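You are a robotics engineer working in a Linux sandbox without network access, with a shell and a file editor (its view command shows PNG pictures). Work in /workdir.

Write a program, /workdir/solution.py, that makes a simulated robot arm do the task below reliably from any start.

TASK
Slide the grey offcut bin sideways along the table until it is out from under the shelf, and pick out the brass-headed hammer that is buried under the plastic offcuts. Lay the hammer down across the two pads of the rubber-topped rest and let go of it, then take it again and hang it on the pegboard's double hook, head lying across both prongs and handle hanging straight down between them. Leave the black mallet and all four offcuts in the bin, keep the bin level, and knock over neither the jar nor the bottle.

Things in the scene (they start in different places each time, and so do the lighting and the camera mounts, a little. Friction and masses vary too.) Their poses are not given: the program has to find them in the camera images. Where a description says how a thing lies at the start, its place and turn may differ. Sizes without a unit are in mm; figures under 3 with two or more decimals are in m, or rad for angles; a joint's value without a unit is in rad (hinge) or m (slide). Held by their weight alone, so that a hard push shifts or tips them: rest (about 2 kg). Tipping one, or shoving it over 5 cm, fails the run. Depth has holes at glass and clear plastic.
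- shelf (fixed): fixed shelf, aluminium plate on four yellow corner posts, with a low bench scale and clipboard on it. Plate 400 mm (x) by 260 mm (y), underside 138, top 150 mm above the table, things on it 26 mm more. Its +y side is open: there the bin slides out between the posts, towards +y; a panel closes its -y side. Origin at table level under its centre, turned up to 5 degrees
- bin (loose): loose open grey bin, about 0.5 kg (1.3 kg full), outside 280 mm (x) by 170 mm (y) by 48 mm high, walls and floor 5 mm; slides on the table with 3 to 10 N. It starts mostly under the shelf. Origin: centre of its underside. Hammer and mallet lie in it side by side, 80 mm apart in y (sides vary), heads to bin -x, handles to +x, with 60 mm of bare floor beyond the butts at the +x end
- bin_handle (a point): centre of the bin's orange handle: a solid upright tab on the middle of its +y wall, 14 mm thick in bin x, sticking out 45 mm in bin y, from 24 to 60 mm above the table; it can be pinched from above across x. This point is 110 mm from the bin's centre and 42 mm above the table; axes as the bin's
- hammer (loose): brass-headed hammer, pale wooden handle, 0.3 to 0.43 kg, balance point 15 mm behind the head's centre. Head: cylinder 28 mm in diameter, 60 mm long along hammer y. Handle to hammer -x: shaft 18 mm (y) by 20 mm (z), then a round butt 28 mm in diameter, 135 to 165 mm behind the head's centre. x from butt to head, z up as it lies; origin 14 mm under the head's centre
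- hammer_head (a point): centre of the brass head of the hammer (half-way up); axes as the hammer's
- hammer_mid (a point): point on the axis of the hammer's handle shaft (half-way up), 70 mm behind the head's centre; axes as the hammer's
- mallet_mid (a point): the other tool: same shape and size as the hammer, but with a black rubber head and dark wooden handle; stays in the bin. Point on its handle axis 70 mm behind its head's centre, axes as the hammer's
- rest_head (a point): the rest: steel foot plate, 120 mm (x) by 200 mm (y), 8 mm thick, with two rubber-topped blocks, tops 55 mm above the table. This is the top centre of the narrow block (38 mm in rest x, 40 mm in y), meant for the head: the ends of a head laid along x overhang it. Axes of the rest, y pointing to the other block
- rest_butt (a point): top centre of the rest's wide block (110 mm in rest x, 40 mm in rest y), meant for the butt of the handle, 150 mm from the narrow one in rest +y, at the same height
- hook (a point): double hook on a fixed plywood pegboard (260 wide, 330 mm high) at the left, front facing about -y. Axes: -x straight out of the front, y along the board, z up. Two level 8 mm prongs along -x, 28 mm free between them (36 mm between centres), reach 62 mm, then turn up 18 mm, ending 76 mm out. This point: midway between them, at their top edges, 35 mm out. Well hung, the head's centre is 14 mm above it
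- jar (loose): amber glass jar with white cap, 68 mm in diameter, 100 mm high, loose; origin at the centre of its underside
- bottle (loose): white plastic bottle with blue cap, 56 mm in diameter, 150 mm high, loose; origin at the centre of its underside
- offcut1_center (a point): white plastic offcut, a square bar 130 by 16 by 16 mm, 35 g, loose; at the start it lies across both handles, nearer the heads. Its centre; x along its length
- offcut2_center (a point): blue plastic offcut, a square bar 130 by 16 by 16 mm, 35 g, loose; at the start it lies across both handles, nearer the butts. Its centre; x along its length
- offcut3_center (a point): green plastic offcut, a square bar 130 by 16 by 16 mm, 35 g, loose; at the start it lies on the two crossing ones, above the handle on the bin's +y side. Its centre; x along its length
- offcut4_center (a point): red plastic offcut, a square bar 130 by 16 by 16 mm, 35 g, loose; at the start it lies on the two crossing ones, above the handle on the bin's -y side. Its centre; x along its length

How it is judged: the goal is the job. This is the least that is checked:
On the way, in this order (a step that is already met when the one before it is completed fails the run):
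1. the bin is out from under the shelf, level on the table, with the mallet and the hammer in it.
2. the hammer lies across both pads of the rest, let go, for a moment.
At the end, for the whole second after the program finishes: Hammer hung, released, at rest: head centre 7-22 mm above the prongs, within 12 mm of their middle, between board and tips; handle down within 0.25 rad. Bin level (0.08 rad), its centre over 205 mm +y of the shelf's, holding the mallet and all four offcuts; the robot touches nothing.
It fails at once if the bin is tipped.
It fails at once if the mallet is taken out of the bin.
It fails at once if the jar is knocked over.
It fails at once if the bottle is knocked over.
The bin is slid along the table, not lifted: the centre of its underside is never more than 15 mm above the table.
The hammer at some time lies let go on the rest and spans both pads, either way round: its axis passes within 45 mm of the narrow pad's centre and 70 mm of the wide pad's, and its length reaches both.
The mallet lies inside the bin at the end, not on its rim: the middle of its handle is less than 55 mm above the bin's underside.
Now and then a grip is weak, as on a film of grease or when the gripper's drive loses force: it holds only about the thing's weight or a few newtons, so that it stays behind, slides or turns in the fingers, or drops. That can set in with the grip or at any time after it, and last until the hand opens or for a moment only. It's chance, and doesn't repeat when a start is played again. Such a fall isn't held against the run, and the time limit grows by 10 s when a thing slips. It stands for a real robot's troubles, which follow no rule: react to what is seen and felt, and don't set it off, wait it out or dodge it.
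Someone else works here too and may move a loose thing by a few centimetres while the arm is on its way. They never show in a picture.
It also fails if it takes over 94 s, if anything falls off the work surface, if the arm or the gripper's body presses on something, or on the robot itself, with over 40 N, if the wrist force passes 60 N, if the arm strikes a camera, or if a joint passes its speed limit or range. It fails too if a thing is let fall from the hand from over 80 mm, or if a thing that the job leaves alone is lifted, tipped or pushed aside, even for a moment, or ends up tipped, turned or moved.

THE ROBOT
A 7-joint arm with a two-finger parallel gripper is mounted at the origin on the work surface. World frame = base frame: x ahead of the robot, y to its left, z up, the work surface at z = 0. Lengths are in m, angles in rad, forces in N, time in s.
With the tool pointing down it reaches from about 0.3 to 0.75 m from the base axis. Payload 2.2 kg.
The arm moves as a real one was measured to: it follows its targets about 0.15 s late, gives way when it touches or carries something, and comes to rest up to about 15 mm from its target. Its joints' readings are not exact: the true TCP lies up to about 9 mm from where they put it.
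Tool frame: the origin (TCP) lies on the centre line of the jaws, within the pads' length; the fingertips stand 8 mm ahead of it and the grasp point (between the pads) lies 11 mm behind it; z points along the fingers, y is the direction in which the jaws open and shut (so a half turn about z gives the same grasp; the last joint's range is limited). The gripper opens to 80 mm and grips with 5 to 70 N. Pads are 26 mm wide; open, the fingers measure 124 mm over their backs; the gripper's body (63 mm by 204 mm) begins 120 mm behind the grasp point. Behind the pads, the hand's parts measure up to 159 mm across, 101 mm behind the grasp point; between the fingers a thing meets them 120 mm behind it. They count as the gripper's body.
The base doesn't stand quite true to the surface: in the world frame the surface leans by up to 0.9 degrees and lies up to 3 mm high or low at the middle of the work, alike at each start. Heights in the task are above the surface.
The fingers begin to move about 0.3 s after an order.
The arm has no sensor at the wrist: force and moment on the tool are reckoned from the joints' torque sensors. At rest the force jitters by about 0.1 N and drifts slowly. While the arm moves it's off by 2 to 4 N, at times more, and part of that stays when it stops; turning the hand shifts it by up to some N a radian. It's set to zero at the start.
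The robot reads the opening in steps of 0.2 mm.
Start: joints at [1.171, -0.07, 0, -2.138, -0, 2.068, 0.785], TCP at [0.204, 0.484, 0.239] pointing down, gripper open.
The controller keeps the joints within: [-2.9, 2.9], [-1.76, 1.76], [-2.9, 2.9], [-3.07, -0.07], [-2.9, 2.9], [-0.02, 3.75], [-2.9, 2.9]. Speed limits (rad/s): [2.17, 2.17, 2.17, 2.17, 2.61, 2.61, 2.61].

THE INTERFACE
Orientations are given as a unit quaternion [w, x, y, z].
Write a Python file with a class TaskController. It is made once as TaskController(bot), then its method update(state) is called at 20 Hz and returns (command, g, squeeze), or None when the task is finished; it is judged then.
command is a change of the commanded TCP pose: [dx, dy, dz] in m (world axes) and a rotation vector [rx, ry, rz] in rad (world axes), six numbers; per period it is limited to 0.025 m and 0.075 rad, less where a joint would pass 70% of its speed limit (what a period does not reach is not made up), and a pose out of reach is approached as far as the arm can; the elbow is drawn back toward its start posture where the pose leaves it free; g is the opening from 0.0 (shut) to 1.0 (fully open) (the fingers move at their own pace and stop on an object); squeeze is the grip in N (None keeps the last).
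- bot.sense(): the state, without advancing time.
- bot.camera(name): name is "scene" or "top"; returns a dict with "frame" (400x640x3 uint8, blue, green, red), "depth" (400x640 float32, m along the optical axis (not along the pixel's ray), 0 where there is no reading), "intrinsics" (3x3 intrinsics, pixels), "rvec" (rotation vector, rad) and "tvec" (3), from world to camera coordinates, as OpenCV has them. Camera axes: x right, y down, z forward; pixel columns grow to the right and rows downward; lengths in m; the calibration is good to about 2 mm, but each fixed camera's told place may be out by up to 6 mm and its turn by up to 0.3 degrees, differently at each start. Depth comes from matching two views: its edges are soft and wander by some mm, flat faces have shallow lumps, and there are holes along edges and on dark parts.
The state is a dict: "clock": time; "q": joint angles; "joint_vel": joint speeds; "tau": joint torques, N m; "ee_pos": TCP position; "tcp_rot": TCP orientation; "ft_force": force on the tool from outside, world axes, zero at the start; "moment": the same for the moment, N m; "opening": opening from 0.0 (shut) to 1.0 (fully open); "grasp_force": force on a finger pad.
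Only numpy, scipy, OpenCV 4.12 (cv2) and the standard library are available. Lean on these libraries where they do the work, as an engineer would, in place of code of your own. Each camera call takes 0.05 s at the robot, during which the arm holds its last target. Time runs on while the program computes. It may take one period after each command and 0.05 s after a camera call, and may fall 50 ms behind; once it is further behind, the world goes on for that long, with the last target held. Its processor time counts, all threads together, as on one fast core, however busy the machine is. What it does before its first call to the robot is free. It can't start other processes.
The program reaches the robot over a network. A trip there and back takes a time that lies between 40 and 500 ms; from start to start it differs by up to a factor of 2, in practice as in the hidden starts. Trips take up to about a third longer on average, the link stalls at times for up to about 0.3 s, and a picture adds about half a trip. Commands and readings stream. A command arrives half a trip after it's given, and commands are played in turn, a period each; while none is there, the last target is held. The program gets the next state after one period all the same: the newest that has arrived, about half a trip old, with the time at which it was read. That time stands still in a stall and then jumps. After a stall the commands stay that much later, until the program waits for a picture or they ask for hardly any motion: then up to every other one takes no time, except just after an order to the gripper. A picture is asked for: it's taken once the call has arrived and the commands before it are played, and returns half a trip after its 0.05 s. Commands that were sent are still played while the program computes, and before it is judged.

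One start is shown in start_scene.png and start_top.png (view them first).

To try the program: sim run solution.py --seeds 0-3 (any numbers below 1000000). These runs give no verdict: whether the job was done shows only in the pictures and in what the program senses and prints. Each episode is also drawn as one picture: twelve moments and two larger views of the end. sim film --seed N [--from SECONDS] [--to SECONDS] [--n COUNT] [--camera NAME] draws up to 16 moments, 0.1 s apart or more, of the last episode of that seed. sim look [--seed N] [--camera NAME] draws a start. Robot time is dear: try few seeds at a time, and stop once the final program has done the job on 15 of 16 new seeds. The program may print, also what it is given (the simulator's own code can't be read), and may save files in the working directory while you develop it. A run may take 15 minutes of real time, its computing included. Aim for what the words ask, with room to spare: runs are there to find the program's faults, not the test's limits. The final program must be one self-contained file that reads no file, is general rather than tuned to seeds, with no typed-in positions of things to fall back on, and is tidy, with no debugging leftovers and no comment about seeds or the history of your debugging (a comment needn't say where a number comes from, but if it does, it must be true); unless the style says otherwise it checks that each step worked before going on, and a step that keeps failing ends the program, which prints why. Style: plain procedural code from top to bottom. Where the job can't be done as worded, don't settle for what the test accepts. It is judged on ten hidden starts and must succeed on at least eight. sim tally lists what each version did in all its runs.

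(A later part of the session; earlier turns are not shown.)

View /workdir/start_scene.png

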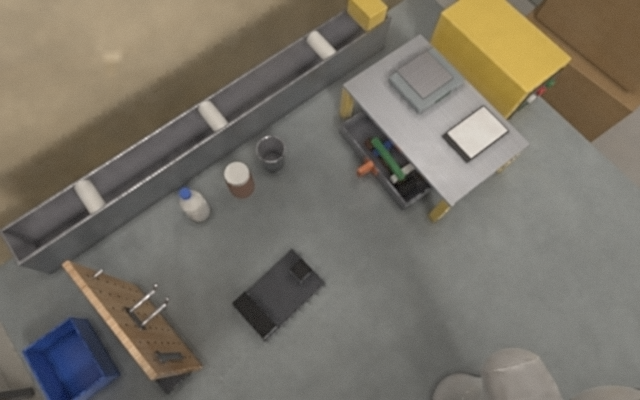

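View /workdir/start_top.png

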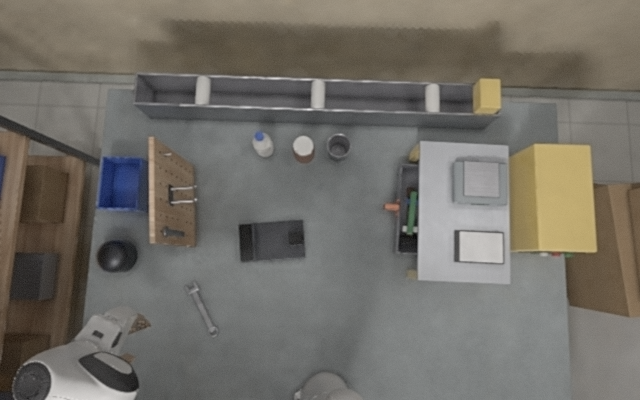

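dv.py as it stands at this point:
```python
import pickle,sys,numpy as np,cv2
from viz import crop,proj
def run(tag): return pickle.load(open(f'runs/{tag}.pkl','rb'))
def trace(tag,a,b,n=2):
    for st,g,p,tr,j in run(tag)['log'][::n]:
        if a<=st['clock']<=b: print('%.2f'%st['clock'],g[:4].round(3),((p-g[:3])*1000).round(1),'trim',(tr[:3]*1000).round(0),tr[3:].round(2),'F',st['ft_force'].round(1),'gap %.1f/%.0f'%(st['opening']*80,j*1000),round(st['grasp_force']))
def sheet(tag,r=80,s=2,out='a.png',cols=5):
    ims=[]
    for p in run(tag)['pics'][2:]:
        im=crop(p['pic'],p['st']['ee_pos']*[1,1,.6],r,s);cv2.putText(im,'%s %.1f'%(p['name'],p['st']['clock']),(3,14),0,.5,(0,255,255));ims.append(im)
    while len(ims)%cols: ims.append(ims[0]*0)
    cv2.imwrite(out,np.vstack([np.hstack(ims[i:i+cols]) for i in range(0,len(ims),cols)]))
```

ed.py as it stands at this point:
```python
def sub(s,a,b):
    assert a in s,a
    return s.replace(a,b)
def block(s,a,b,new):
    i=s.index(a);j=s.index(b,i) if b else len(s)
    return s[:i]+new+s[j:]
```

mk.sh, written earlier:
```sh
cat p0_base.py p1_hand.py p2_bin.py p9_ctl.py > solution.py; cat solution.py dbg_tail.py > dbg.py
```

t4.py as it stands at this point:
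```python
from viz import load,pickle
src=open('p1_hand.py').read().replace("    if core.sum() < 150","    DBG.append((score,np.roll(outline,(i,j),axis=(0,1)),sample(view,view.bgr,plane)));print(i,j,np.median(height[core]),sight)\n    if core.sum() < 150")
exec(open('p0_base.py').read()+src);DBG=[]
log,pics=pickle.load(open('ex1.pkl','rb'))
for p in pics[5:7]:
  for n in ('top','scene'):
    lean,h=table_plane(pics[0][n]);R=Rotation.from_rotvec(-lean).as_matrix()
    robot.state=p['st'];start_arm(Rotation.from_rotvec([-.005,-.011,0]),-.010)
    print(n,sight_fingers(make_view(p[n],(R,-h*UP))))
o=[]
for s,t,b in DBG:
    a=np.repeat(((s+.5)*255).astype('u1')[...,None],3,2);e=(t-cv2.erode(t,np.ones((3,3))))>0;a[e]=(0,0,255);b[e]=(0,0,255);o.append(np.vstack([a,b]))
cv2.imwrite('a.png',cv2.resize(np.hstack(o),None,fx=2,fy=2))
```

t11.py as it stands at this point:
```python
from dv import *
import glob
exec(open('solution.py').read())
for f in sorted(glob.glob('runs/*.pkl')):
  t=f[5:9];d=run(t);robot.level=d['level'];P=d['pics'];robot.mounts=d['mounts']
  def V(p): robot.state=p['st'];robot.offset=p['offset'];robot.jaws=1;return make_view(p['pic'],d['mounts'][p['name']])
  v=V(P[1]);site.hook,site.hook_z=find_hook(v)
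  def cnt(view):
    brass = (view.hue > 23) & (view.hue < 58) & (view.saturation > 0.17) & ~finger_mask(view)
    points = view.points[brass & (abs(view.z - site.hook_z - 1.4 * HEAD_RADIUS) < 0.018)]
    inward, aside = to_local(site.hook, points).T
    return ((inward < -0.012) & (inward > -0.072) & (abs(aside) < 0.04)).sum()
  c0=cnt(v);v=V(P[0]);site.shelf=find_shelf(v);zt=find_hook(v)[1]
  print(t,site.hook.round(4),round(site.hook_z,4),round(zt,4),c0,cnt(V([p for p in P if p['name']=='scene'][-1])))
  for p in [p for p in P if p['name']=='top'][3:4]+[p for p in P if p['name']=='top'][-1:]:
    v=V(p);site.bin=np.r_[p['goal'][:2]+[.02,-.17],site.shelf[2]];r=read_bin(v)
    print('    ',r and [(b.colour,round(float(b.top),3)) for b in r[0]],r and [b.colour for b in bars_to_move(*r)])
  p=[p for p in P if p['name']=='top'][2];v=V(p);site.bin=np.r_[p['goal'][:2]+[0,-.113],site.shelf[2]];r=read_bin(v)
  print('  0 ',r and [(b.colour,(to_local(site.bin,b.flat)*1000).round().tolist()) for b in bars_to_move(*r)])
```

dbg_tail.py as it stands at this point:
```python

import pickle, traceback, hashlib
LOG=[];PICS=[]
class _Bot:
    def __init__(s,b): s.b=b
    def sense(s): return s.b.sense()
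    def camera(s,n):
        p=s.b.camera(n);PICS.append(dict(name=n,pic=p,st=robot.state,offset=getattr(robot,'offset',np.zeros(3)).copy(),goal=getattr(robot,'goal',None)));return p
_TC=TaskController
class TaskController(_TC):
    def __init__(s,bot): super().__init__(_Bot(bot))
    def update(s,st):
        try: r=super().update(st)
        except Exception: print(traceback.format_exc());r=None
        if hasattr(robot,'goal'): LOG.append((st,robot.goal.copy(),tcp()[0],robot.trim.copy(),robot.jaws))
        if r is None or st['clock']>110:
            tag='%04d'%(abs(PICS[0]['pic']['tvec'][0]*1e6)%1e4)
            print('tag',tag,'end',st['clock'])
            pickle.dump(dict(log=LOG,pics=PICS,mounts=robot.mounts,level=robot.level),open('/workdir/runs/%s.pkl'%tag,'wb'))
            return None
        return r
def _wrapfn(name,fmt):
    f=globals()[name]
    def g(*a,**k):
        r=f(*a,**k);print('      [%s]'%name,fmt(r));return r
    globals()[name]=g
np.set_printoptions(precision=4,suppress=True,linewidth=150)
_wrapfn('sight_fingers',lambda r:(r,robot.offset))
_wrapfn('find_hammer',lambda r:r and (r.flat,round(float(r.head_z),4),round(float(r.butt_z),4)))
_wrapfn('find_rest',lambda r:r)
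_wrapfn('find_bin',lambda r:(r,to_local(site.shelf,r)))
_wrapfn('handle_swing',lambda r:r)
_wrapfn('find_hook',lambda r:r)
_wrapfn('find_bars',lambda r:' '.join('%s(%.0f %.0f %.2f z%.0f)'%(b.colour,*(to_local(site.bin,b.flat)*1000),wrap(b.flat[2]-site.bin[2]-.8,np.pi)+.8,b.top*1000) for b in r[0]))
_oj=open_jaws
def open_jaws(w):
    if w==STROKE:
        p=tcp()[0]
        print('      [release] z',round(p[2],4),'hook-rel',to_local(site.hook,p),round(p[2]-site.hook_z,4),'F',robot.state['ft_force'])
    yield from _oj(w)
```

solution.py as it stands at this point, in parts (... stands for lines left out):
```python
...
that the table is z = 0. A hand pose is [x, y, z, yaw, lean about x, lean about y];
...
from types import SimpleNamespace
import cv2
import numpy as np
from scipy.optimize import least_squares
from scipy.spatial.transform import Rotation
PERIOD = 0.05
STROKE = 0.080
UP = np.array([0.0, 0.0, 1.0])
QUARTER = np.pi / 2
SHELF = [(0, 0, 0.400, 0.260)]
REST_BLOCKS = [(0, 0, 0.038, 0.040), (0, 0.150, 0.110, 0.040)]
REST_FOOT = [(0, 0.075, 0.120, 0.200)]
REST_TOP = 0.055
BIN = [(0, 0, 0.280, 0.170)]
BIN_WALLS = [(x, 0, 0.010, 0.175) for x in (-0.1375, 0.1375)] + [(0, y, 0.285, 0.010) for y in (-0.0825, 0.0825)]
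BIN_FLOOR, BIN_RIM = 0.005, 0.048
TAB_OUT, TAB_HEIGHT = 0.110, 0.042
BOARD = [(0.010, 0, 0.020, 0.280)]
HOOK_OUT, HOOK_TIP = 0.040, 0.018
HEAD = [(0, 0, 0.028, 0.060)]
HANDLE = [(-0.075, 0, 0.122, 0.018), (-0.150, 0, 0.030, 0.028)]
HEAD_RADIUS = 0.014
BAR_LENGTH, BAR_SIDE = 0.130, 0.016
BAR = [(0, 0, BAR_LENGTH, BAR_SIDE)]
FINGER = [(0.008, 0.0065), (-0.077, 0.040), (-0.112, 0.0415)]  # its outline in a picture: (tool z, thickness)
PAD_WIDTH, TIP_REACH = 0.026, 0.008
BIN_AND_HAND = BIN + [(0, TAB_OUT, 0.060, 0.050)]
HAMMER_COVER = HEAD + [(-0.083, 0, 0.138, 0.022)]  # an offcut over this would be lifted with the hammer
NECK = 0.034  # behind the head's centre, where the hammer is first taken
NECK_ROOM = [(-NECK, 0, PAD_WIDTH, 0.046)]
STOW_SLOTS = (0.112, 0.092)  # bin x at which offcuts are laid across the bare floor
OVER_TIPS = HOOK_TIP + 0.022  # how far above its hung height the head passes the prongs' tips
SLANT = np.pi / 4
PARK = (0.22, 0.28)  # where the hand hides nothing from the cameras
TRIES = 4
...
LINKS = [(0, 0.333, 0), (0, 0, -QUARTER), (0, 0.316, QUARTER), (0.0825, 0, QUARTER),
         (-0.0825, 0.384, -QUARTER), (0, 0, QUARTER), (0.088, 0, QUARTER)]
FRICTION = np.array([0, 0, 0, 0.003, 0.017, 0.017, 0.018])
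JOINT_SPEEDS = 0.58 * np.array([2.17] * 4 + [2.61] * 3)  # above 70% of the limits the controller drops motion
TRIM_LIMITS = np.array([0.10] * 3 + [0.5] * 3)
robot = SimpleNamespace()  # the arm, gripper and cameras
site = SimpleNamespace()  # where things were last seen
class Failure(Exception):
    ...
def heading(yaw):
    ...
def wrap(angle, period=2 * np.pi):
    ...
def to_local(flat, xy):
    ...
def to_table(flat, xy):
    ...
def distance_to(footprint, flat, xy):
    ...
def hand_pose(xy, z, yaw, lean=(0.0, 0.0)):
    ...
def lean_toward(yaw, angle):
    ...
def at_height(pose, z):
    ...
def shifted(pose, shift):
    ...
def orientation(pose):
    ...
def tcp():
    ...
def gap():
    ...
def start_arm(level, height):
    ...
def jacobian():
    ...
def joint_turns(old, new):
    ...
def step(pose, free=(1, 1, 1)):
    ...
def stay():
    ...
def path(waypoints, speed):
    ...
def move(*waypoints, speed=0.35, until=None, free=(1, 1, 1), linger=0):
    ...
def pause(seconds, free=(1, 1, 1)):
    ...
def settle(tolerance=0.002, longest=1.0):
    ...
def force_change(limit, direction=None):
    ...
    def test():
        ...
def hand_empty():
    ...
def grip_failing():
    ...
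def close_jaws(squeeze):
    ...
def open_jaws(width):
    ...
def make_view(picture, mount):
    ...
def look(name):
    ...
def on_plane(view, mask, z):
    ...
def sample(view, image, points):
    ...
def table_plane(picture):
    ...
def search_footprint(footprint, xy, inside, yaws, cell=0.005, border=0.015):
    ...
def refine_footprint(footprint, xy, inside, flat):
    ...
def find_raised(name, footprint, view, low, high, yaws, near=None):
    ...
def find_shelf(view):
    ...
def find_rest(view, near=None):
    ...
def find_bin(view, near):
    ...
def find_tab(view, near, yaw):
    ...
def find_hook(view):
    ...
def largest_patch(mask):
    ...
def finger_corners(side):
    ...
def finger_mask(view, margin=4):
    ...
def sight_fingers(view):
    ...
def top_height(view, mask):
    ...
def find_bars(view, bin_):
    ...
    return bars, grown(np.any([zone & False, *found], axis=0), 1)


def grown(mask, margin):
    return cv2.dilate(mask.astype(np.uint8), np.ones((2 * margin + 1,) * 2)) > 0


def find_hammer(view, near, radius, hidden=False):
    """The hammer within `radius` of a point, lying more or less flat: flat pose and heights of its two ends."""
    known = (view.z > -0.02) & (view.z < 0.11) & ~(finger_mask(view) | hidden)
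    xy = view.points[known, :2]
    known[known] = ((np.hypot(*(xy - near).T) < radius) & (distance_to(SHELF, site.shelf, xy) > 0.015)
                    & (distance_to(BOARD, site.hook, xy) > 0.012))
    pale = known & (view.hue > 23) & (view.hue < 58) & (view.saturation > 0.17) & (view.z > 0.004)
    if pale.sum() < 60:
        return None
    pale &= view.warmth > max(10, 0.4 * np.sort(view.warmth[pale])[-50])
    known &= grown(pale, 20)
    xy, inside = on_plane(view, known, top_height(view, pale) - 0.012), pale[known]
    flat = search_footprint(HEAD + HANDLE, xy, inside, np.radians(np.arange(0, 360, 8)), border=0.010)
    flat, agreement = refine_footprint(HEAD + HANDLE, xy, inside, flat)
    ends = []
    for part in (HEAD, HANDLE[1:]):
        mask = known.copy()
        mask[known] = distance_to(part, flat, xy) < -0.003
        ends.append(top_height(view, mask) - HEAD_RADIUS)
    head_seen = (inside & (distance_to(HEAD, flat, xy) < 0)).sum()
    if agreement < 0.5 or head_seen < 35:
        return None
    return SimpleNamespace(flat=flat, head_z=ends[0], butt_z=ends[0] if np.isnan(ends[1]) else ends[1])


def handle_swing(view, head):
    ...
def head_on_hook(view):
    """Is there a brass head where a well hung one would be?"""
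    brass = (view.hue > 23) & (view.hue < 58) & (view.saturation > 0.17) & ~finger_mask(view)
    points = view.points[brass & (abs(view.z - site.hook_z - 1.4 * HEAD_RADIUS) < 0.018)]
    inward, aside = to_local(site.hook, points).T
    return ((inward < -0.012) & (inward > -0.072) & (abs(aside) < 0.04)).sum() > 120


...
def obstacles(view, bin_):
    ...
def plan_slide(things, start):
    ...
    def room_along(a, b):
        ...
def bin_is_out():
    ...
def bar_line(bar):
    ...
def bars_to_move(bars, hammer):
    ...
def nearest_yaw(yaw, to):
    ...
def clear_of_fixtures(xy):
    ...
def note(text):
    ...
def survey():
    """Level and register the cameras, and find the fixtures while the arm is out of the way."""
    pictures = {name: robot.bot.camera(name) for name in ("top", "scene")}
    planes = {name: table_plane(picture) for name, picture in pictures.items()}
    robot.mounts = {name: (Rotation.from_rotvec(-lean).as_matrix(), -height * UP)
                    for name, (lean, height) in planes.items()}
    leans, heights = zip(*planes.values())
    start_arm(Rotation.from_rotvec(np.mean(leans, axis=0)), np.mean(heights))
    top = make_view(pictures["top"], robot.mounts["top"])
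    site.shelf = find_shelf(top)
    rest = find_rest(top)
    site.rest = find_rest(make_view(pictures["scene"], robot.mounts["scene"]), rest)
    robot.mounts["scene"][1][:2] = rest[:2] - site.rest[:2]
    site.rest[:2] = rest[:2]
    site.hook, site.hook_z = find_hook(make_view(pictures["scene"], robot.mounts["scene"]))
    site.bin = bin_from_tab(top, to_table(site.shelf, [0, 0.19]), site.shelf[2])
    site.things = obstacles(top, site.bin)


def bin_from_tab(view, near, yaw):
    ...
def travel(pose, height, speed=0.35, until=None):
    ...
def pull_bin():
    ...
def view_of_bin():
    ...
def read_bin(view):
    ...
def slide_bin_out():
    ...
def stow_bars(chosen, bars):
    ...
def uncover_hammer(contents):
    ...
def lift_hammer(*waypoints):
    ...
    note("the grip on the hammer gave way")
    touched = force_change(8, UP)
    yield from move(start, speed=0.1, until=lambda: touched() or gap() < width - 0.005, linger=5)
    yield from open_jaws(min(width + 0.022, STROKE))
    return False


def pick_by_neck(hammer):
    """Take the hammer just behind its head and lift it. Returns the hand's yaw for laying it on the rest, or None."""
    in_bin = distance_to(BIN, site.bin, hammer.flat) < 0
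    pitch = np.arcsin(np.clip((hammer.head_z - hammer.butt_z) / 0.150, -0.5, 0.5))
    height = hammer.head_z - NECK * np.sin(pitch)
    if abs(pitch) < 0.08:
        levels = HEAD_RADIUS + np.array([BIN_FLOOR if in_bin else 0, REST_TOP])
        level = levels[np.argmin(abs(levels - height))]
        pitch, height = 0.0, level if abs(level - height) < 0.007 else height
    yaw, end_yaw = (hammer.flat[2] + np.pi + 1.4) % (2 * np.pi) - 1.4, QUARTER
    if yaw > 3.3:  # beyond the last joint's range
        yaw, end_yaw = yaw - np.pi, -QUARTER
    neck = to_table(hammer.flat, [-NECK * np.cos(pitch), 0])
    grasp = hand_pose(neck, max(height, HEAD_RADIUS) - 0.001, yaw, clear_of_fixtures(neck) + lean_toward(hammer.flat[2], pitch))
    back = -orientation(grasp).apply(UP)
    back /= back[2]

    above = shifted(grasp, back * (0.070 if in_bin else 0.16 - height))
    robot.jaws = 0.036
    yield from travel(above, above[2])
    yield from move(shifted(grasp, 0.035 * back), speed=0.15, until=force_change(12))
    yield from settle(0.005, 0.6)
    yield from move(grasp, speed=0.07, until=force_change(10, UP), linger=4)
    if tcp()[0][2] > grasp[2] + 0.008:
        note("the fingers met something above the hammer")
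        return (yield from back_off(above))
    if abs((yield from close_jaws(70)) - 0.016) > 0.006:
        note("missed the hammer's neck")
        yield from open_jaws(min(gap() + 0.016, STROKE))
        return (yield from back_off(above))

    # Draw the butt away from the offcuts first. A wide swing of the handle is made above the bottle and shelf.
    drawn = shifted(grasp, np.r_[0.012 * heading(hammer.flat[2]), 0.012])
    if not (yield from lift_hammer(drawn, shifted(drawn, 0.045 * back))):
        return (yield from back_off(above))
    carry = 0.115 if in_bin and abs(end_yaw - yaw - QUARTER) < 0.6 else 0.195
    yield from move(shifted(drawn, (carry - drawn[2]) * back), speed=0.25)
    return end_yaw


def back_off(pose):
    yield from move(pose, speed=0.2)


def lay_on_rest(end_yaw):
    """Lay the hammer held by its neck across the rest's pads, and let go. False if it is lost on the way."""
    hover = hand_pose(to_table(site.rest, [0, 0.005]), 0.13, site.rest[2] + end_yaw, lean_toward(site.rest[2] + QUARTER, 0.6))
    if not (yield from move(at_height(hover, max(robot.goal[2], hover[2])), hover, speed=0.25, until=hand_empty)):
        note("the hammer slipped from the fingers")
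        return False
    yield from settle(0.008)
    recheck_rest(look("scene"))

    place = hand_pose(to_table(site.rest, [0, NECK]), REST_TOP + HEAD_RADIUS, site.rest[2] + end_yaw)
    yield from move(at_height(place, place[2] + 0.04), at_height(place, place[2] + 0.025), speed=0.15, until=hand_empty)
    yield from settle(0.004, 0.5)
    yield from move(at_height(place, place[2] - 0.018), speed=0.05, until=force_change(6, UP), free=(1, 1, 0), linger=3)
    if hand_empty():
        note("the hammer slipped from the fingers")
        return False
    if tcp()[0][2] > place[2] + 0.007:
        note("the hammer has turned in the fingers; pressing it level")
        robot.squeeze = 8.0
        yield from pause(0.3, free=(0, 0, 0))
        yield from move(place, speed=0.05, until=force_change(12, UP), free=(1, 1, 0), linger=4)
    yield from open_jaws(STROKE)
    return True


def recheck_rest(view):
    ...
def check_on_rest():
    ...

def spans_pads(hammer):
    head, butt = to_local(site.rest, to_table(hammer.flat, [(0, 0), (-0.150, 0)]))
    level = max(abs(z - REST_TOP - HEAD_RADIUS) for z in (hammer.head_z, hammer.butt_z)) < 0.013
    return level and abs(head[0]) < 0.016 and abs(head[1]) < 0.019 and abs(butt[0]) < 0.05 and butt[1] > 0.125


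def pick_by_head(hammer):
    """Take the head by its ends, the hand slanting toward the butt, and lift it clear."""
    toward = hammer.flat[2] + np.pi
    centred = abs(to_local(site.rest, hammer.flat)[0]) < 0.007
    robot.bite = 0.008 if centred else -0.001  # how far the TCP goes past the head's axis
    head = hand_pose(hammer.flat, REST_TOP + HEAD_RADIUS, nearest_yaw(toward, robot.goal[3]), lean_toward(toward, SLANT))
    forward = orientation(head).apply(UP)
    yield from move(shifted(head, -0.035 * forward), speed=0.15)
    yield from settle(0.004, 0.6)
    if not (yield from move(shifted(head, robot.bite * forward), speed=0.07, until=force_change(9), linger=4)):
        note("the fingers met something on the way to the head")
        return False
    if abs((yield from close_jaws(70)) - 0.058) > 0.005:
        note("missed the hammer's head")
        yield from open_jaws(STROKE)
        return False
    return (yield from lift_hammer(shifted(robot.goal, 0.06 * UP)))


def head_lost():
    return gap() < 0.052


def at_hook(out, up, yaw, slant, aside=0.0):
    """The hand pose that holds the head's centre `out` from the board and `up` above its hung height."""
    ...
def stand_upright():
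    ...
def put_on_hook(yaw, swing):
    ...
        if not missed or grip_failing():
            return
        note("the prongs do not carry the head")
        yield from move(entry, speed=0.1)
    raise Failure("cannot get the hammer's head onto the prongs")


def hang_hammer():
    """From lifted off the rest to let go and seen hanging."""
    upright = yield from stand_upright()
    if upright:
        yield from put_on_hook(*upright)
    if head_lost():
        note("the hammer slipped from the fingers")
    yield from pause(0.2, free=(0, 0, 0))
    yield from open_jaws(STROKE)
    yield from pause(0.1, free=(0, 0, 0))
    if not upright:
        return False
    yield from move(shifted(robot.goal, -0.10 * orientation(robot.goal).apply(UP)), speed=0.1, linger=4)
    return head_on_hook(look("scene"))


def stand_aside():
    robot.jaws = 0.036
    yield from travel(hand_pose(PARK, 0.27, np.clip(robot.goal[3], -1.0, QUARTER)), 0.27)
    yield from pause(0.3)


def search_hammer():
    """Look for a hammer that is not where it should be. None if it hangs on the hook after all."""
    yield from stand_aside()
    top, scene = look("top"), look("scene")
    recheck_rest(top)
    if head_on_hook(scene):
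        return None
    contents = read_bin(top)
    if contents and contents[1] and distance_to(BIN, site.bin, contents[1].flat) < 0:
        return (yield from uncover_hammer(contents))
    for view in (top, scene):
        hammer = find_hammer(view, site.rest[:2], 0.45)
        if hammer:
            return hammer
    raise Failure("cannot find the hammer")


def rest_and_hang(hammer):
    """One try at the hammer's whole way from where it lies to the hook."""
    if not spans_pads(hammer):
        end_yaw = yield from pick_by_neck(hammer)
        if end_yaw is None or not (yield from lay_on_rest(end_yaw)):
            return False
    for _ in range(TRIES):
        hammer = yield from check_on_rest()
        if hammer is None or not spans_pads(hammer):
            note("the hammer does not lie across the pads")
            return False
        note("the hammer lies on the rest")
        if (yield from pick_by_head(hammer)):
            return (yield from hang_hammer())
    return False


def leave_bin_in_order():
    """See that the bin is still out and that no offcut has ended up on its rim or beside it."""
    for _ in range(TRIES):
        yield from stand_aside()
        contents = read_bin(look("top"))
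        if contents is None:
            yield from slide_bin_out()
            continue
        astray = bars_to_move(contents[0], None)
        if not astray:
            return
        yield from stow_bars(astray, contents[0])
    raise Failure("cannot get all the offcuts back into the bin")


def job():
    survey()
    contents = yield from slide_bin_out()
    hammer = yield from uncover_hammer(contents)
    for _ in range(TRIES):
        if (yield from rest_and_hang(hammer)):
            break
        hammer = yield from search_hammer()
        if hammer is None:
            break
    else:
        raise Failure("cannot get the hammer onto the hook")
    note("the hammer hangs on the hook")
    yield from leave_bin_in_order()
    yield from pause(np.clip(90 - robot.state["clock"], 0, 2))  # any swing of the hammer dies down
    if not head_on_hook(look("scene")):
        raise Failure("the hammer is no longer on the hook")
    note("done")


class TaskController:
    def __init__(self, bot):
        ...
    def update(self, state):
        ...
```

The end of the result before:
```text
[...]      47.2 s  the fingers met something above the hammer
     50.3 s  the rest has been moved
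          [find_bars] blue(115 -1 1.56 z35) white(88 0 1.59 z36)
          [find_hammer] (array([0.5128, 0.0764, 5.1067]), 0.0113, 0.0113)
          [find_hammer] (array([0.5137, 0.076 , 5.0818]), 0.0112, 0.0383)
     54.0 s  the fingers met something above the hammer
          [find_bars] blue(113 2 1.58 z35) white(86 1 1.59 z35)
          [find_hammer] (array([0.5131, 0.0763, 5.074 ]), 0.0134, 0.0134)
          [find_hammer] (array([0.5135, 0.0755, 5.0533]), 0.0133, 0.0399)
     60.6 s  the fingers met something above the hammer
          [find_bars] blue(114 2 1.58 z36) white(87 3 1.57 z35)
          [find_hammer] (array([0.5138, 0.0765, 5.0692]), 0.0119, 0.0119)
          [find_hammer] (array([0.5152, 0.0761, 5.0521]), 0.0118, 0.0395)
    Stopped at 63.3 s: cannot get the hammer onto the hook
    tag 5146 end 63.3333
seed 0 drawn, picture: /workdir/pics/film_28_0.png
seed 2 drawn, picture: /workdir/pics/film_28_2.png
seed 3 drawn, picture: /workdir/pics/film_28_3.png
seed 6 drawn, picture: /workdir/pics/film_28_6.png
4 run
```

```bash
cd /workdir; python3 -c "
from dv import *
ims=[]
for t,c,t0 in (('5398',[.5,.25,.04],50),('5146',[.52,.1,.04],37)):
  for p in [p for p in run(t)['pics'] if p['st']['clock']>t0][:4]:
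    im=crop(p['pic'],c,66,3);cv2.putText(im,'%s %.1f'%(p['name'],p['st']['clock']),(3,14),0,.5,(0,255,255));ims.append(im)
cv2.imwrite('a.png',np.vstack([np.hstack(ims[i:i+4]) for i in range(0,len(ims),4)]))
trace('5146',37.6,41,4);trace('5146',45,47.3,3)"
```

View /workdir/a.png

View /workdir/pics/film_28_2.png

```text
37.66 [0.5   0.049 0.125 1.154] [-29.7 -45.5  -4.2] trim [ 2. -4.  1.] [-0.   -0.02  0.  ] F [ 0.3 -0.4 -3.6] gap 15.5/0 70
37.86 [0.52  0.084 0.127 1.386] [-29.9 -47.   -4.3] trim [ 2. -4.  1.] [ 0.   -0.02  0.  ] F [ 0.4 -0.6 -1.9] gap 15.5/0 70
38.06 [0.541 0.119 0.129 1.618] [-30.1 -46.4  -4.4] trim [ 2. -4.  2.] [ 0.   -0.02  0.  ] F [-0.9  0.3 -2.5] gap 15.5/0 70
38.26 [0.55  0.134 0.13  1.722] [-18.1 -25.3  -3.2] trim [ 3. -5.  2.] [ 0.   -0.02  0.  ] F [-1.4 -0.5  0.4] gap 21.7/0 0
38.46 [0.55  0.135 0.13  1.723] [-1.9 -3.1  0.5] trim [ 3. -5.  2.] [ 0.   -0.02  0.01] F [-2.   2.   2.7] gap 23.3/0 0
38.77 [0.551 0.131 0.131 1.723] [0. 0. 0.] trim [ 3. -4.  2.] [ 0.01 -0.02  0.01] F [-1.7 -0.5  1.9] gap 0.6/0 0
38.98 [0.551 0.133 0.126 1.723] [ 0.7 -1.9  5.1] trim [ 3. -4.  2.] [ 0.01 -0.02  0.01] F [-2.9  0.7  2.4] gap 0.4/0 0
39.17 [0.55  0.137 0.117 1.723] [ 1.1 -9.6 13.2] trim [ 3. -3.  2.] [ 0.01 -0.02  0.01] F [-2.8 -0.6  1.2] gap 0.4/0 0
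39.38 [0.55  0.14  0.108 1.723] [ 2.3 -7.6 15.2] trim [ 3. -2.  2.] [ 0.01 -0.02  0.01] F [-2.2 -0.3  1.6] gap 0.4/0 0
39.58 [0.549 0.144 0.099 1.723] [ 2.  -3.2 13.7] trim [ 2. -2.  2.] [ 0.01 -0.02  0.01] F [-3.1  0.1  1.6] gap 0.4/0 0
39.77 [0.548 0.148 0.089 1.723] [ 1.8 -3.9 13.6] trim [ 2. -3.  2.] [ 0.01 -0.02  0.01] F [-1.7  0.2  1.4] gap 0.4/0 0
39.98 [0.548 0.152 0.08  1.723] [ 0.9 -4.  14.6] trim [ 2. -3.  2.] [ 0.01 -0.02  0.01] F [-2.2  0.4  1.1] gap 0.4/0 0
40.17 [0.547 0.155 0.071 1.723] [-0.1 -3.1 15.3] trim [ 2. -4.  2.] [ 0.01 -0.02  0.01] F [-2.5  0.7  1.4] gap 0.4/0 0
40.38 [0.546 0.159 0.062 1.723] [-0.1 -4.  15.3] trim [ 2. -5.  2.] [ 0.01 -0.02  0.01] F [-2.5  0.1  0.2] gap 0.4/0 0
40.58 [0.546 0.162 0.053 1.723] [-0.1 -4.3 14.4] trim [ 3. -5.  2.] [ 0.01 -0.02  0.01] F [-2.   0.8  1. ] gap 0.4/0 0
40.77 [0.546 0.163 0.051 1.723] [-1.1  0.  10. ] trim [ 3. -6.  2.] [ 0.01 -0.02  0.01] F [-2.   0.4 -1.2] gap 0.4/0 0
40.98 [0.546 0.163 0.061 1.723] [-1.2 -0.8 -7. ] trim [ 4. -6.  1.] [ 0.01 -0.02  0.01] F [-4.  2.  2.] gap 0.4/36 1
45.07 [0.509 0.09  0.122 1.946] [10.7 -7.9 34.4] trim [ 5.  0. -4.] [0.03 0.01 0.02] F [-0.7 -0.6 -0.6] gap 36.0/36 0
45.22 [0.507 0.093 0.1   1.946] [11.3 -5.6 47.1] trim [ 3.  0. -4.] [0.03 0.01 0.02] F [-1.9  1.   1.1] gap 36.0/36 0
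45.37 [0.506 0.097 0.078 1.946] [ 7.4 -5.7 55.7] trim [ 2. -1. -4.] [0.02 0.02 0.02] F [-2.7  0.1  1.9] gap 36.0/36 0
45.52 [0.505 0.1   0.059 1.946] [ 4.1 -6.3 51.7] trim [ 2. -1. -4.] [0.02 0.01 0.01] F [-3.2  0.1  1.4] gap 36.0/36 0
45.67 [0.504 0.101 0.052 1.946] [ 1.5 -3.6 33.6] trim [ 2. -2. -4.] [0.02 0.01 0.01] F [-2.7  1.4  1.8] gap 36.0/36 0
45.82 [0.504 0.101 0.052 1.946] [-0.4 -0.6 11.7] trim [ 2. -2. -5.] [0.02 0.01 0.01] F [-3.2 -0.2  1.1] gap 36.0/36 0
45.97 [0.504 0.101 0.052 1.946] [-0.5  0.5 -3.2] trim [ 3. -2. -5.] [0.02 0.   0.01] F [-2.4  0.3 -1.2] gap 36.0/36 0
46.12 [0.504 0.101 0.052 1.946] [ 1.4 -0.4 -5.9] trim [ 2. -2. -4.] [0.02 0.   0.01] F [-3.   0.4  1.6] gap 36.0/36 0
46.27 [0.504 0.101 0.052 1.946] [ 2.8 -1.2 -5.8] trim [ 2. -2. -2.] [ 0.02 -0.    0.  ] F [-3.3  0.5  0.8] gap 36.0/36 0
46.42 [0.504 0.102 0.048 1.946] [ 3.7 -1.7 -1.8] trim [ 1. -1. -0.] [ 0.02 -0.    0.  ] F [-3.6  0.4  0.6] gap 36.0/36 0
46.57 [0.503 0.104 0.039 1.946] [ 4.4 -3.2  7.9] trim [-1. -1.  0.] [ 0.02 -0.    0.  ] F [-3.8 -0.1  0.5] gap 36.0/36 0
46.72 [0.503 0.105 0.028 1.946] [ 4.8 -4.2 18.5] trim [-2. -1.  1.] [ 0.02 -0.   -0.  ] F [-3.5 -0.   0.8] gap 36.0/36 0
46.87 [0.502 0.107 0.02  1.946] [ 3.  -3.8 23.8] trim [-2. -0.  0.] [ 0.02 -0.   -0.  ] F [-3.  -0.9  1.4] gap 36.0/36 0
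47.02 [0.502 0.107 0.017 1.946] [-1.4 -1.9 19.7] trim [-2. -1.  0.] [ 0.02 -0.   -0.01] F [-2.8 -1.9  2. ] gap 36.0/36 1
47.17 [0.499 0.106 0.033 1.946] [-0.2  0.3 -2. ] trim [-1. -1. -1.] [ 0.02 -0.   -0.01] F [-7.2 -3.5 13.5] gap 36.0/36 5
```

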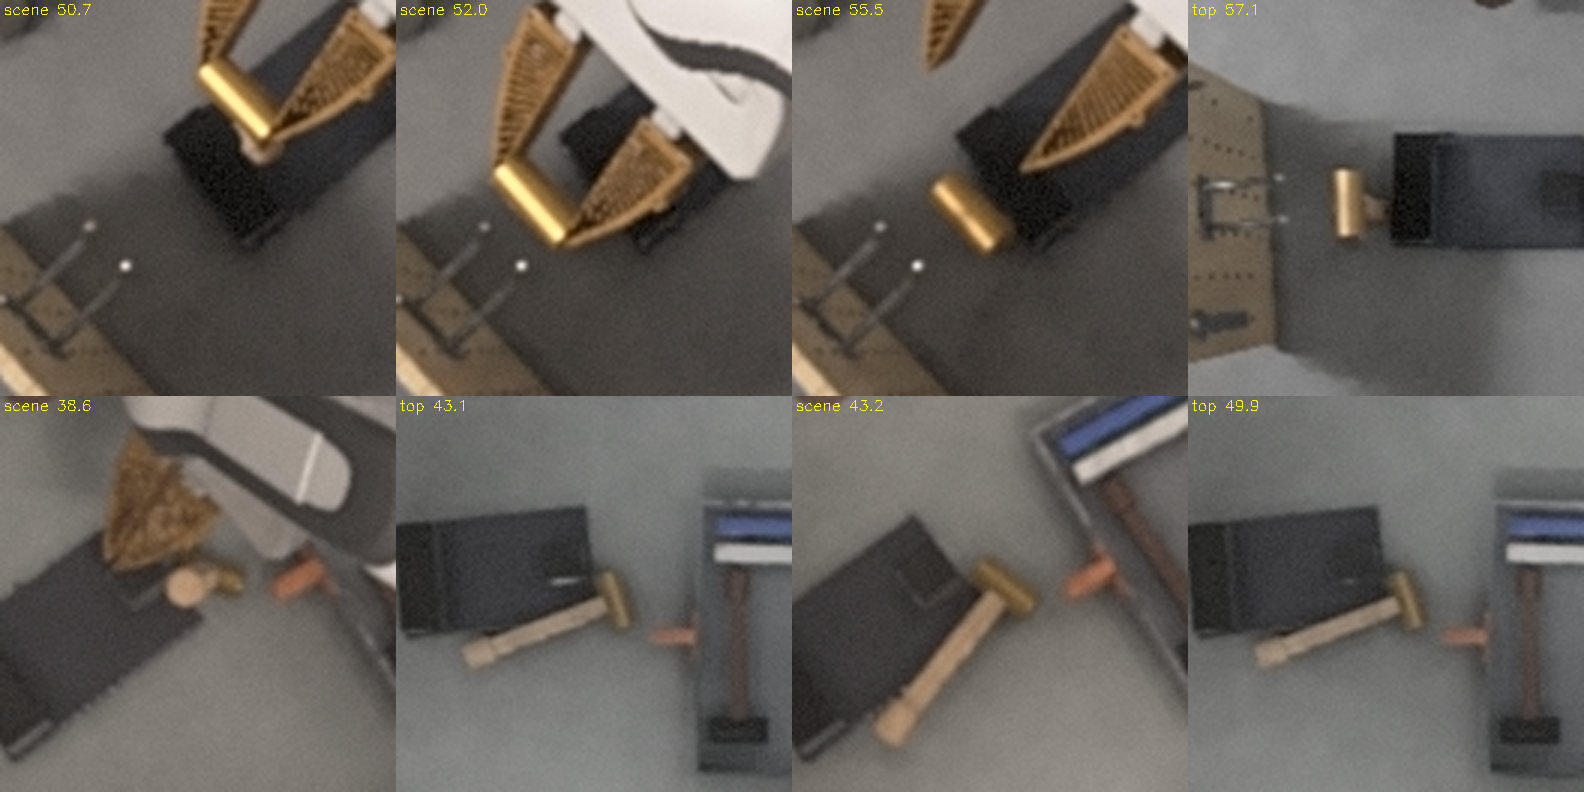

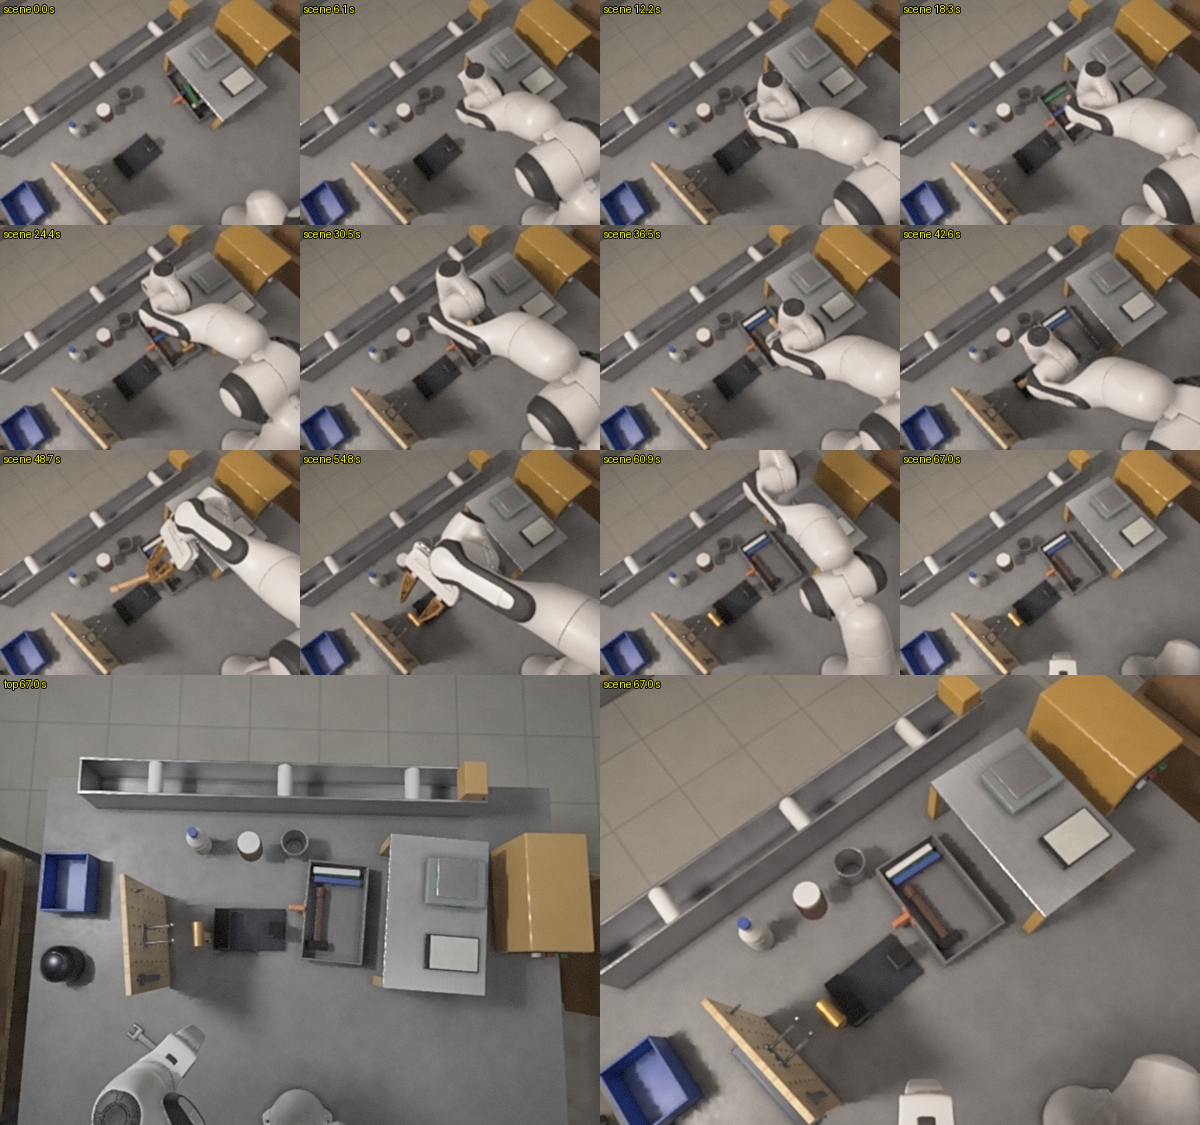

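```bash
cd /workdir; python3 - <<'E'
from ed import *
s=open('p1_hand.py').read()
s=block(s,"def find_hammer(",None,'''def brass_or_pale(view):
    return (view.hue > 23) & (view.hue < 58) & (view.saturation > 0.17)


def open_table(view, low, high, near, radius):
    """The pixels between two heights around a point that belong to neither a fixture nor the fingers."""
    mask = (view.z > low) & (view.z < high) & ~finger_mask(view)
    xy = view.points[mask, :2]
    mask[mask] = ((np.hypot(*(xy - near).T) < radius) & (distance_to(SHELF, site.shelf, xy) > 0.025)
                  & (distance_to(BOARD, site.hook, xy) > 0.012))
    return mask


def find_hammer(view, near, radius, hidden=False):
    """The hammer lying within `radius` of a point: its flat pose, its ends' heights and where to grip it."""
    around = open_table(view, -0.02, 0.12, near, radius)
    known = around & ~np.asarray(hidden)
    pale = known & brass_or_pale(view) & (view.z > 0.004)
    if pale.sum() < 100:
        return None
    pale &= view.warmth > max(10, 0.4 * np.sort(view.warmth[pale])[-50])
    top = top_height(view, pale)
    if np.isnan(top):
        return None
    known &= grown(pale, 20)
    xy, inside = on_plane(view, known, top - 0.012), pale[known]
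    flat = search_footprint(HEAD + HANDLE, xy, inside, np.radians(np.arange(0, 360, 8)), border=0.010)
    flat, agreement = refine_footprint(HEAD + HANDLE, xy, inside, flat)
    if agreement < 0.6 or min((inside & (distance_to(part, flat, xy) < 0)).sum() for part in (HEAD, HANDLE)) < 35:
        return None
    ends = []
    for part in (HEAD, HANDLE[1:]):
        mask = known.copy()
        mask[known] = distance_to(part, flat, xy) < -0.003
        ends.append(top_height(view, mask) - HEAD_RADIUS)
    hammer = SimpleNamespace(flat=flat, head_z=ends[0], butt_z=ends[0] if np.isnan(ends[1]) else ends[1])

    # Places along the shaft, those with room for the tapered fingers first, then those nearest the balance point.
    along, aside = to_local(flat, view.points[around]).T
    above = view.z[around] - np.interp(along, [-0.150, 0], [hammer.butt_z, hammer.head_z])
    in_the_way = along[(above > 0.013) & (abs(aside) > 0.014) & (abs(aside) < 0.028 + 0.4 * above)]
    hammer.holds = sorted(NECK + np.array([0, 0.022, 0.044, 0.066]), key=lambda d: (abs(in_the_way + d) < 0.015).sum() // 6)
    return hammer


def find_standing_hammer(view):
    """A hammer that has fallen onto its flat butt and stayed upright: its head's flat pose and height."""
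    brass = largest_patch(open_table(view, 0.14, 0.25, site.rest[:2], 0.35) & brass_or_pale(view) & (view.warmth > 12))
    if brass.sum() < 120:
        return None
    height = top_height(view, brass) - 0.012
    known = grown(brass, 12)
    xy = on_plane(view, known, height)
    inside = (view.warmth > 0.5 * np.median(view.warmth[brass]))[known] & ~(view.z[known] < height - 0.06)
    flat = search_footprint(HEAD, xy, inside, np.radians(np.arange(0, 180, 10)), border=0.010)
    flat, agreement = refine_footprint(HEAD, xy, inside, flat)
    return SimpleNamespace(flat=flat, head_z=height, butt_z=height - 0.150) if agreement > 0.6 else None
''')
open('p1_hand.py','w').write(s)

s=open('p2_bin.py').read()
s=sub(s,"""    brass = (view.hue > 23) & (view.hue < 58) & (view.saturation > 0.17) & ~finger_mask(view)
""","""    brass = brass_or_pale(view) & ~finger_mask(view)
""")
s=block(s,"def pick_by_neck(","    in_bin =",'''def pick_by_shaft(hammer, hold):
    """Take the hammer `hold` behind its head and lift it. Returns the hand's yaw for laying it on the rest, or None."""
''')
s=sub(s,"height = hammer.head_z - NECK * np.sin(pitch)","height = hammer.head_z - hold * np.sin(pitch)")
s=sub(s,"""    neck = to_table(hammer.flat, [-NECK * np.cos(pitch), 0])
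    grasp = hand_pose(neck, max(height, HEAD_RADIUS) - 0.001, yaw, clear_of_fixtures(neck) + lean_toward(hammer.flat[2], pitch))
""","""    spot = to_table(hammer.flat, [-hold * np.cos(pitch), 0])
    lean = clear_of_fixtures(spot) + lean_toward(hammer.flat[2], pitch)
    grasp = hand_pose(spot, max(height, HEAD_RADIUS) - 0.001, yaw, lean)
""")
s=block(s,"    robot.jaws = 0.036\n    yield from travel(above","def lay_on_rest(",'''    robot.jaws = 0.036
    if not (yield from travel(above, above[2], until=force_change(18))):
        note("the hand met something on its way to the hammer")
        return None
    yield from move(shifted(grasp, 0.035 * back), speed=0.15, until=force_change(12))
    yield from settle(0.005, 0.6)
    yield from move(grasp, speed=0.07, until=force_change(10, UP), linger=4)
    drawn = shifted(grasp, np.r_[0.012 * heading(hammer.flat[2]), 0.012])  # takes the butt away from the offcuts
    if tcp()[0][2] > grasp[2] + 0.008:
        note("the fingers met something above the hammer")
        site.bad_holds += 1
    elif abs((yield from close_jaws(70)) - 0.016) > 0.006:
        note("missed the hammer's shaft")
        site.bad_holds += 1
        yield from open_jaws(min(gap() + 0.016, STROKE))
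    elif (yield from lift_hammer(drawn, shifted(drawn, 0.045 * back))):
        carry = 0.115 if in_bin and abs(end_yaw - yaw - QUARTER) < 0.6 else 0.195  # a wide swing clears the bottle
        yield from move(shifted(drawn, (carry - drawn[2]) * back), speed=0.25)
        return end_yaw
    yield from move(above, speed=0.2)
    return None


''')
s=block(s,"def lay_on_rest(","    yield from move(at_height(place, place[2] - 0.018)",'''def lay_on_rest(end_yaw, hold):
    """Lay the hammer held by its shaft across the rest's pads, and let go. False if it is lost on the way."""
    hover = hand_pose(to_table(site.rest, [0, 0.005]), 0.11 + 0.6 * hold, site.rest[2] + end_yaw,
                      lean_toward(site.rest[2] + QUARTER, 0.6))
    if (yield from move(at_height(hover, max(robot.goal[2], hover[2])), hover, speed=0.25, until=hand_empty)):
        yield from settle(0.008)
        recheck_rest(look("scene"))
    place = hand_pose(to_table(site.rest, [0, hold]), REST_TOP + HEAD_RADIUS, site.rest[2] + end_yaw)
    if not (yield from move(at_height(place, hover[2] - 0.02), at_height(place, place[2] + 0.025), speed=0.15, until=hand_empty)):
        note("the hammer slipped from the fingers")
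        return False
    yield from settle(0.004, 0.5)
''')
s=block(s,"def pick_by_head(","def head_lost(",'''def take_head(hammer, toward, bite):
    """Close on the head's ends, the hand slanting toward a heading and its TCP `bite` past the head's axis."""
    robot.bite, robot.jaws = bite, STROKE
    head = hand_pose(hammer.flat, hammer.head_z, nearest_yaw(toward, robot.goal[3]), lean_toward(toward, SLANT))
    forward = orientation(head).apply(UP)
    yield from move(shifted(head, -0.035 * forward), speed=0.15, until=force_change(15))
    yield from settle(0.004, 0.6)
    if not (yield from move(shifted(head, bite * forward), speed=0.07, until=force_change(9), linger=4)):
        note("the fingers met something on the way to the head")
        return False
    if abs((yield from close_jaws(70)) - 0.058) > 0.005:
        note("missed the hammer's head")
        yield from open_jaws(STROKE)
        return False
    return True


''')
s=sub(s,'''def hang_hammer():
    """From lifted off the rest to let go and seen hanging."""
    upright = yield from stand_upright()
''','''def hang_hammer(upright):
    """Hang the hammer held upright (a yaw and a swing; None if it was lost), let go and look."""
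''')
s=sub(s,"""    for view in (top, scene):
        hammer = find_hammer(view, site.rest[:2], 0.45)
""","""    for view in (top, scene):
        hammer = find_standing_hammer(view) or find_hammer(view, site.rest[:2], 0.45)
""")
s=block(s,"def rest_and_hang(","def leave_bin_in_order(",'''def rest_and_hang(hammer):
    """One try at the hammer's whole way from where it lies to the hook."""
    if not spans_pads(hammer):
        hold = hammer.holds[site.bad_holds % len(hammer.holds)]
        end_yaw = yield from pick_by_shaft(hammer, hold)
        if end_yaw is None or not (yield from lay_on_rest(end_yaw, hold)):
            return False
        site.bad_holds = 0
    for _ in range(TRIES):
        hammer = yield from check_on_rest()
        if hammer is None or not spans_pads(hammer):
            note("the hammer does not lie across the pads")
            return False
        note("the hammer lies on the rest")
        site.rested, hammer.head_z = True, REST_TOP + HEAD_RADIUS
        overhangs = abs(to_local(site.rest, hammer.flat)[0]) < 0.007  # then the fingertips can pass below the pad
        if (yield from take_head(hammer, hammer.flat[2] + np.pi, 0.008 if overhangs else -0.001)):
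            if (yield from lift_hammer(shifted(robot.goal, 0.06 * UP))):
                return (yield from hang_hammer((yield from stand_upright())))
    return False


def hang_from_standing(hammer):
    """One try at hanging a hammer that stands on its butt."""
    if not site.rested:
        raise Failure("the hammer stands on its butt before it has lain on the rest")
    toward = nearest_yaw(hammer.flat[2], site.hook[2])
    hover = hand_pose(hammer.flat[:2] - 0.07 * heading(toward), hammer.head_z + 0.07,
                      nearest_yaw(toward, robot.goal[3]), lean_toward(toward, SLANT))
    robot.jaws = STROKE
    yield from move(hover, speed=0.25)
    yield from settle(0.008)
    view = look("scene")
    sight_fingers(view)
    hammer = find_standing_hammer(view) or hammer
    if not (yield from take_head(hammer, nearest_yaw(hammer.flat[2], toward), 0.008)):
        yield from move(hover, speed=0.15)
        return False
    under_prongs = max(0.105 + to_local(site.hook, hammer.flat)[0], 0)
    clear = shifted(robot.goal, np.r_[-under_prongs * heading(site.hook[2]), 0.015])
    if not (yield from lift_hammer(shifted(robot.goal, 0.015 * UP), clear, shifted(clear, 0.06 * UP))):
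        yield from move(hover, speed=0.15)
        return False
    return (yield from hang_hammer((nearest_yaw(site.hook[2], robot.goal[3]), 0.0)))


''')
s=sub(s,"""        if (yield from rest_and_hang(hammer)):
            break
""","""        standing = hammer.head_z - hammer.butt_z > 0.12
        if (yield from (hang_from_standing if standing else rest_and_hang)(hammer)):
            break
""")
s=sub(s,"    site.things = obstacles(top, site.bin)\n","    site.things = obstacles(top, site.bin)\n    site.rested, site.bad_holds = False, 0\n")
open('p2_bin.py','w').write(s)
E
sed -i "s/(r.flat,round(float(r.head_z),4),round(float(r.butt_z),4)))/(r.flat,round(float(r.head_z),4),round(float(r.butt_z),4),np.array(r.holds)))/" dbg_tail.py
echo "_wrapfn('find_standing_hammer',lambda r:r)" >> dbg_tail.py
sh mk.sh
cat > t12.py <<'E'
from dv import *
import glob
exec(open('solution.py').read());np.set_printoptions(precision=3,suppress=True)
for f in sorted(glob.glob('runs/*.pkl')):
  t=f[5:9];d=run(t);robot.level=d['level'];P=d['pics'];robot.mounts=d['mounts']
  def V(p): robot.state=p['st'];robot.offset=p['offset'];robot.jaws=1;return make_view(p['pic'],d['mounts'][p['name']])
  v=V(P[1]);site.hook,site.hook_z=find_hook(v);v=V(P[0]);site.shelf=find_shelf(v);site.rest=find_rest(v)
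  p=[p for p in P if p['name']=='top'][2];v=V(p);site.bin=np.r_[p['goal'][:2]+[0,-.113],site.shelf[2]];r=read_bin(v)
  print(t,'first',r and r[1] and (r[1].flat,np.array(r[1].holds)))
  p=[p for p in P if p['name']=='top'][3];v=V(p);r=read_bin(v)
  print(t,'second',r and r[1] and (r[1].flat,np.array(r[1].holds)))
  for p in [p for p in P[4:] if np.hypot(*(p['goal'][:2]-PARK))<.02][:2]:
    v=V(p);h=find_hammer(v,site.rest[:2],.45);print('    park',p['name'],find_standing_hammer(v),h and (h.flat,h.head_z,h.butt_z,np.array(h.holds)))
E
python3 t12.py
```

```text
1355 first None
1355 second (array([0.42 , 0.04 , 3.217]), array([0.034, 0.056, 0.078, 0.1  ]))
    park top None (array([0.421, 0.038, 3.205]), np.float32(0.016442595), np.float32(0.017009554), array([0.034, 0.056, 0.078, 0.1  ]))
    park scene None (array([0.423, 0.04 , 3.213]), np.float32(0.017587183), np.float32(0.018859385), array([0.034, 0.056, 0.078, 0.1  ]))
3287 first None
3287 second None
5146 first None
5146 second (array([ 0.378, -0.13 ,  3.171]), array([0.034, 0.056, 0.078, 0.1  ]))
    park top None (array([0.514, 0.076, 5.088]), np.float32(0.0123651605), np.float32(0.038840592), array([0.056, 0.078, 0.1  , 0.034]))
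    park scene None (array([0.507, 0.077, 5.084]), np.float32(0.011946974), np.float32(0.041808367), array([0.034, 0.056, 0.078, 0.1  ]))
5383 first (array([ 0.423, -0.049,  3.063]), array([0.056, 0.078, 0.1  , 0.034]))
5383 second (array([ 0.425, -0.049,  3.062]), array([0.034, 0.056, 0.078, 0.1  ]))
    park top None (array([ 0.425, -0.055,  3.075]), np.float32(0.015456108), np.float32(0.015898256), array([0.034, 0.056, 0.078, 0.1  ]))
    park scene None (array([ 0.428, -0.054,  3.09 ]), np.float32(0.017285047), np.float32(0.018423675), array([0.056, 0.078, 0.034, 0.1  ]))
5398 first (array([ 0.458, -0.127,  3.032]), array([0.078, 0.1  , 0.056, 0.034]))
5398 second (array([ 0.464, -0.127,  3.04 ]), array([0.034, 0.056, 0.078, 0.1  ]))
    park top namespace(flat=array([0.487, 0.26 , 1.734]), head_z=np.float32(0.16373917), butt_z=np.float32(0.013739169)) None
    park scene namespace(flat=array([0.489, 0.264, 1.699]), head_z=np.float32(0.16342205), butt_z=np.float32(0.013422042)) None
7713 first (array([ 0.356, -0.081,  3.143]), array([0.056, 0.078, 0.1  , 0.034]))
7713 second (array([ 0.356, -0.082,  3.155]), array([0.078, 0.1  , 0.056, 0.034]))
8601 first None
8601 second (array([ 0.356, -0.155,  3.181]), array([0.034, 0.056, 0.078, 0.1  ]))
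    park top namespace(flat=array([0.589, 0.407, 1.697]), head_z=np.float32(0.23361835), butt_z=np.float32(0.08361834)) None
    park scene namespace(flat=array([0.593, 0.408, 1.757]), head_z=np.float32(0.23397237), butt_z=np.float32(0.083972365)) None
8702 first None
8702 second (array([ 0.347, -0.083,  3.023]), array([0.034, 0.056, 0.078, 0.1  ]))
    park top None (array([ 0.478, -0.071,  4.013]), np.float32(0.017103223), np.float32(0.062018692), array([0.034, 0.056, 0.078, 0.1  ]))
    park scene None (array([ 0.472, -0.065,  3.939]), np.float32(0.017752288), np.float32(0.06367472), array([0.034, 0.056, 0.078, 0.1  ]))
8736 first (array([ 0.436, -0.136,  3.125]), array([0.078, 0.056, 0.1  , 0.034]))
8736 second (array([ 0.441, -0.136,  3.125]), array([0.034, 0.056, 0.078, 0.1  ]))
8880 first (array([ 0.444, -0.001,  3.066]), array([0.056, 0.078, 0.1  , 0.034]))
8880 second (array([0.449, 0.   , 3.071]), array([0.034, 0.056, 0.078, 0.1  ]))
    park top None (array([0.434, 0.184, 2.97 ]), np.float32(0.0182299), np.float32(0.011945276), array([0.034, 0.056, 0.078, 0.1  ]))
    park scene None (array([0.431, 0.182, 2.989]), np.float32(0.0204733), np.float32(0.0127291065), array([0.034, 0.056, 0.078, 0.1  ]))
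```

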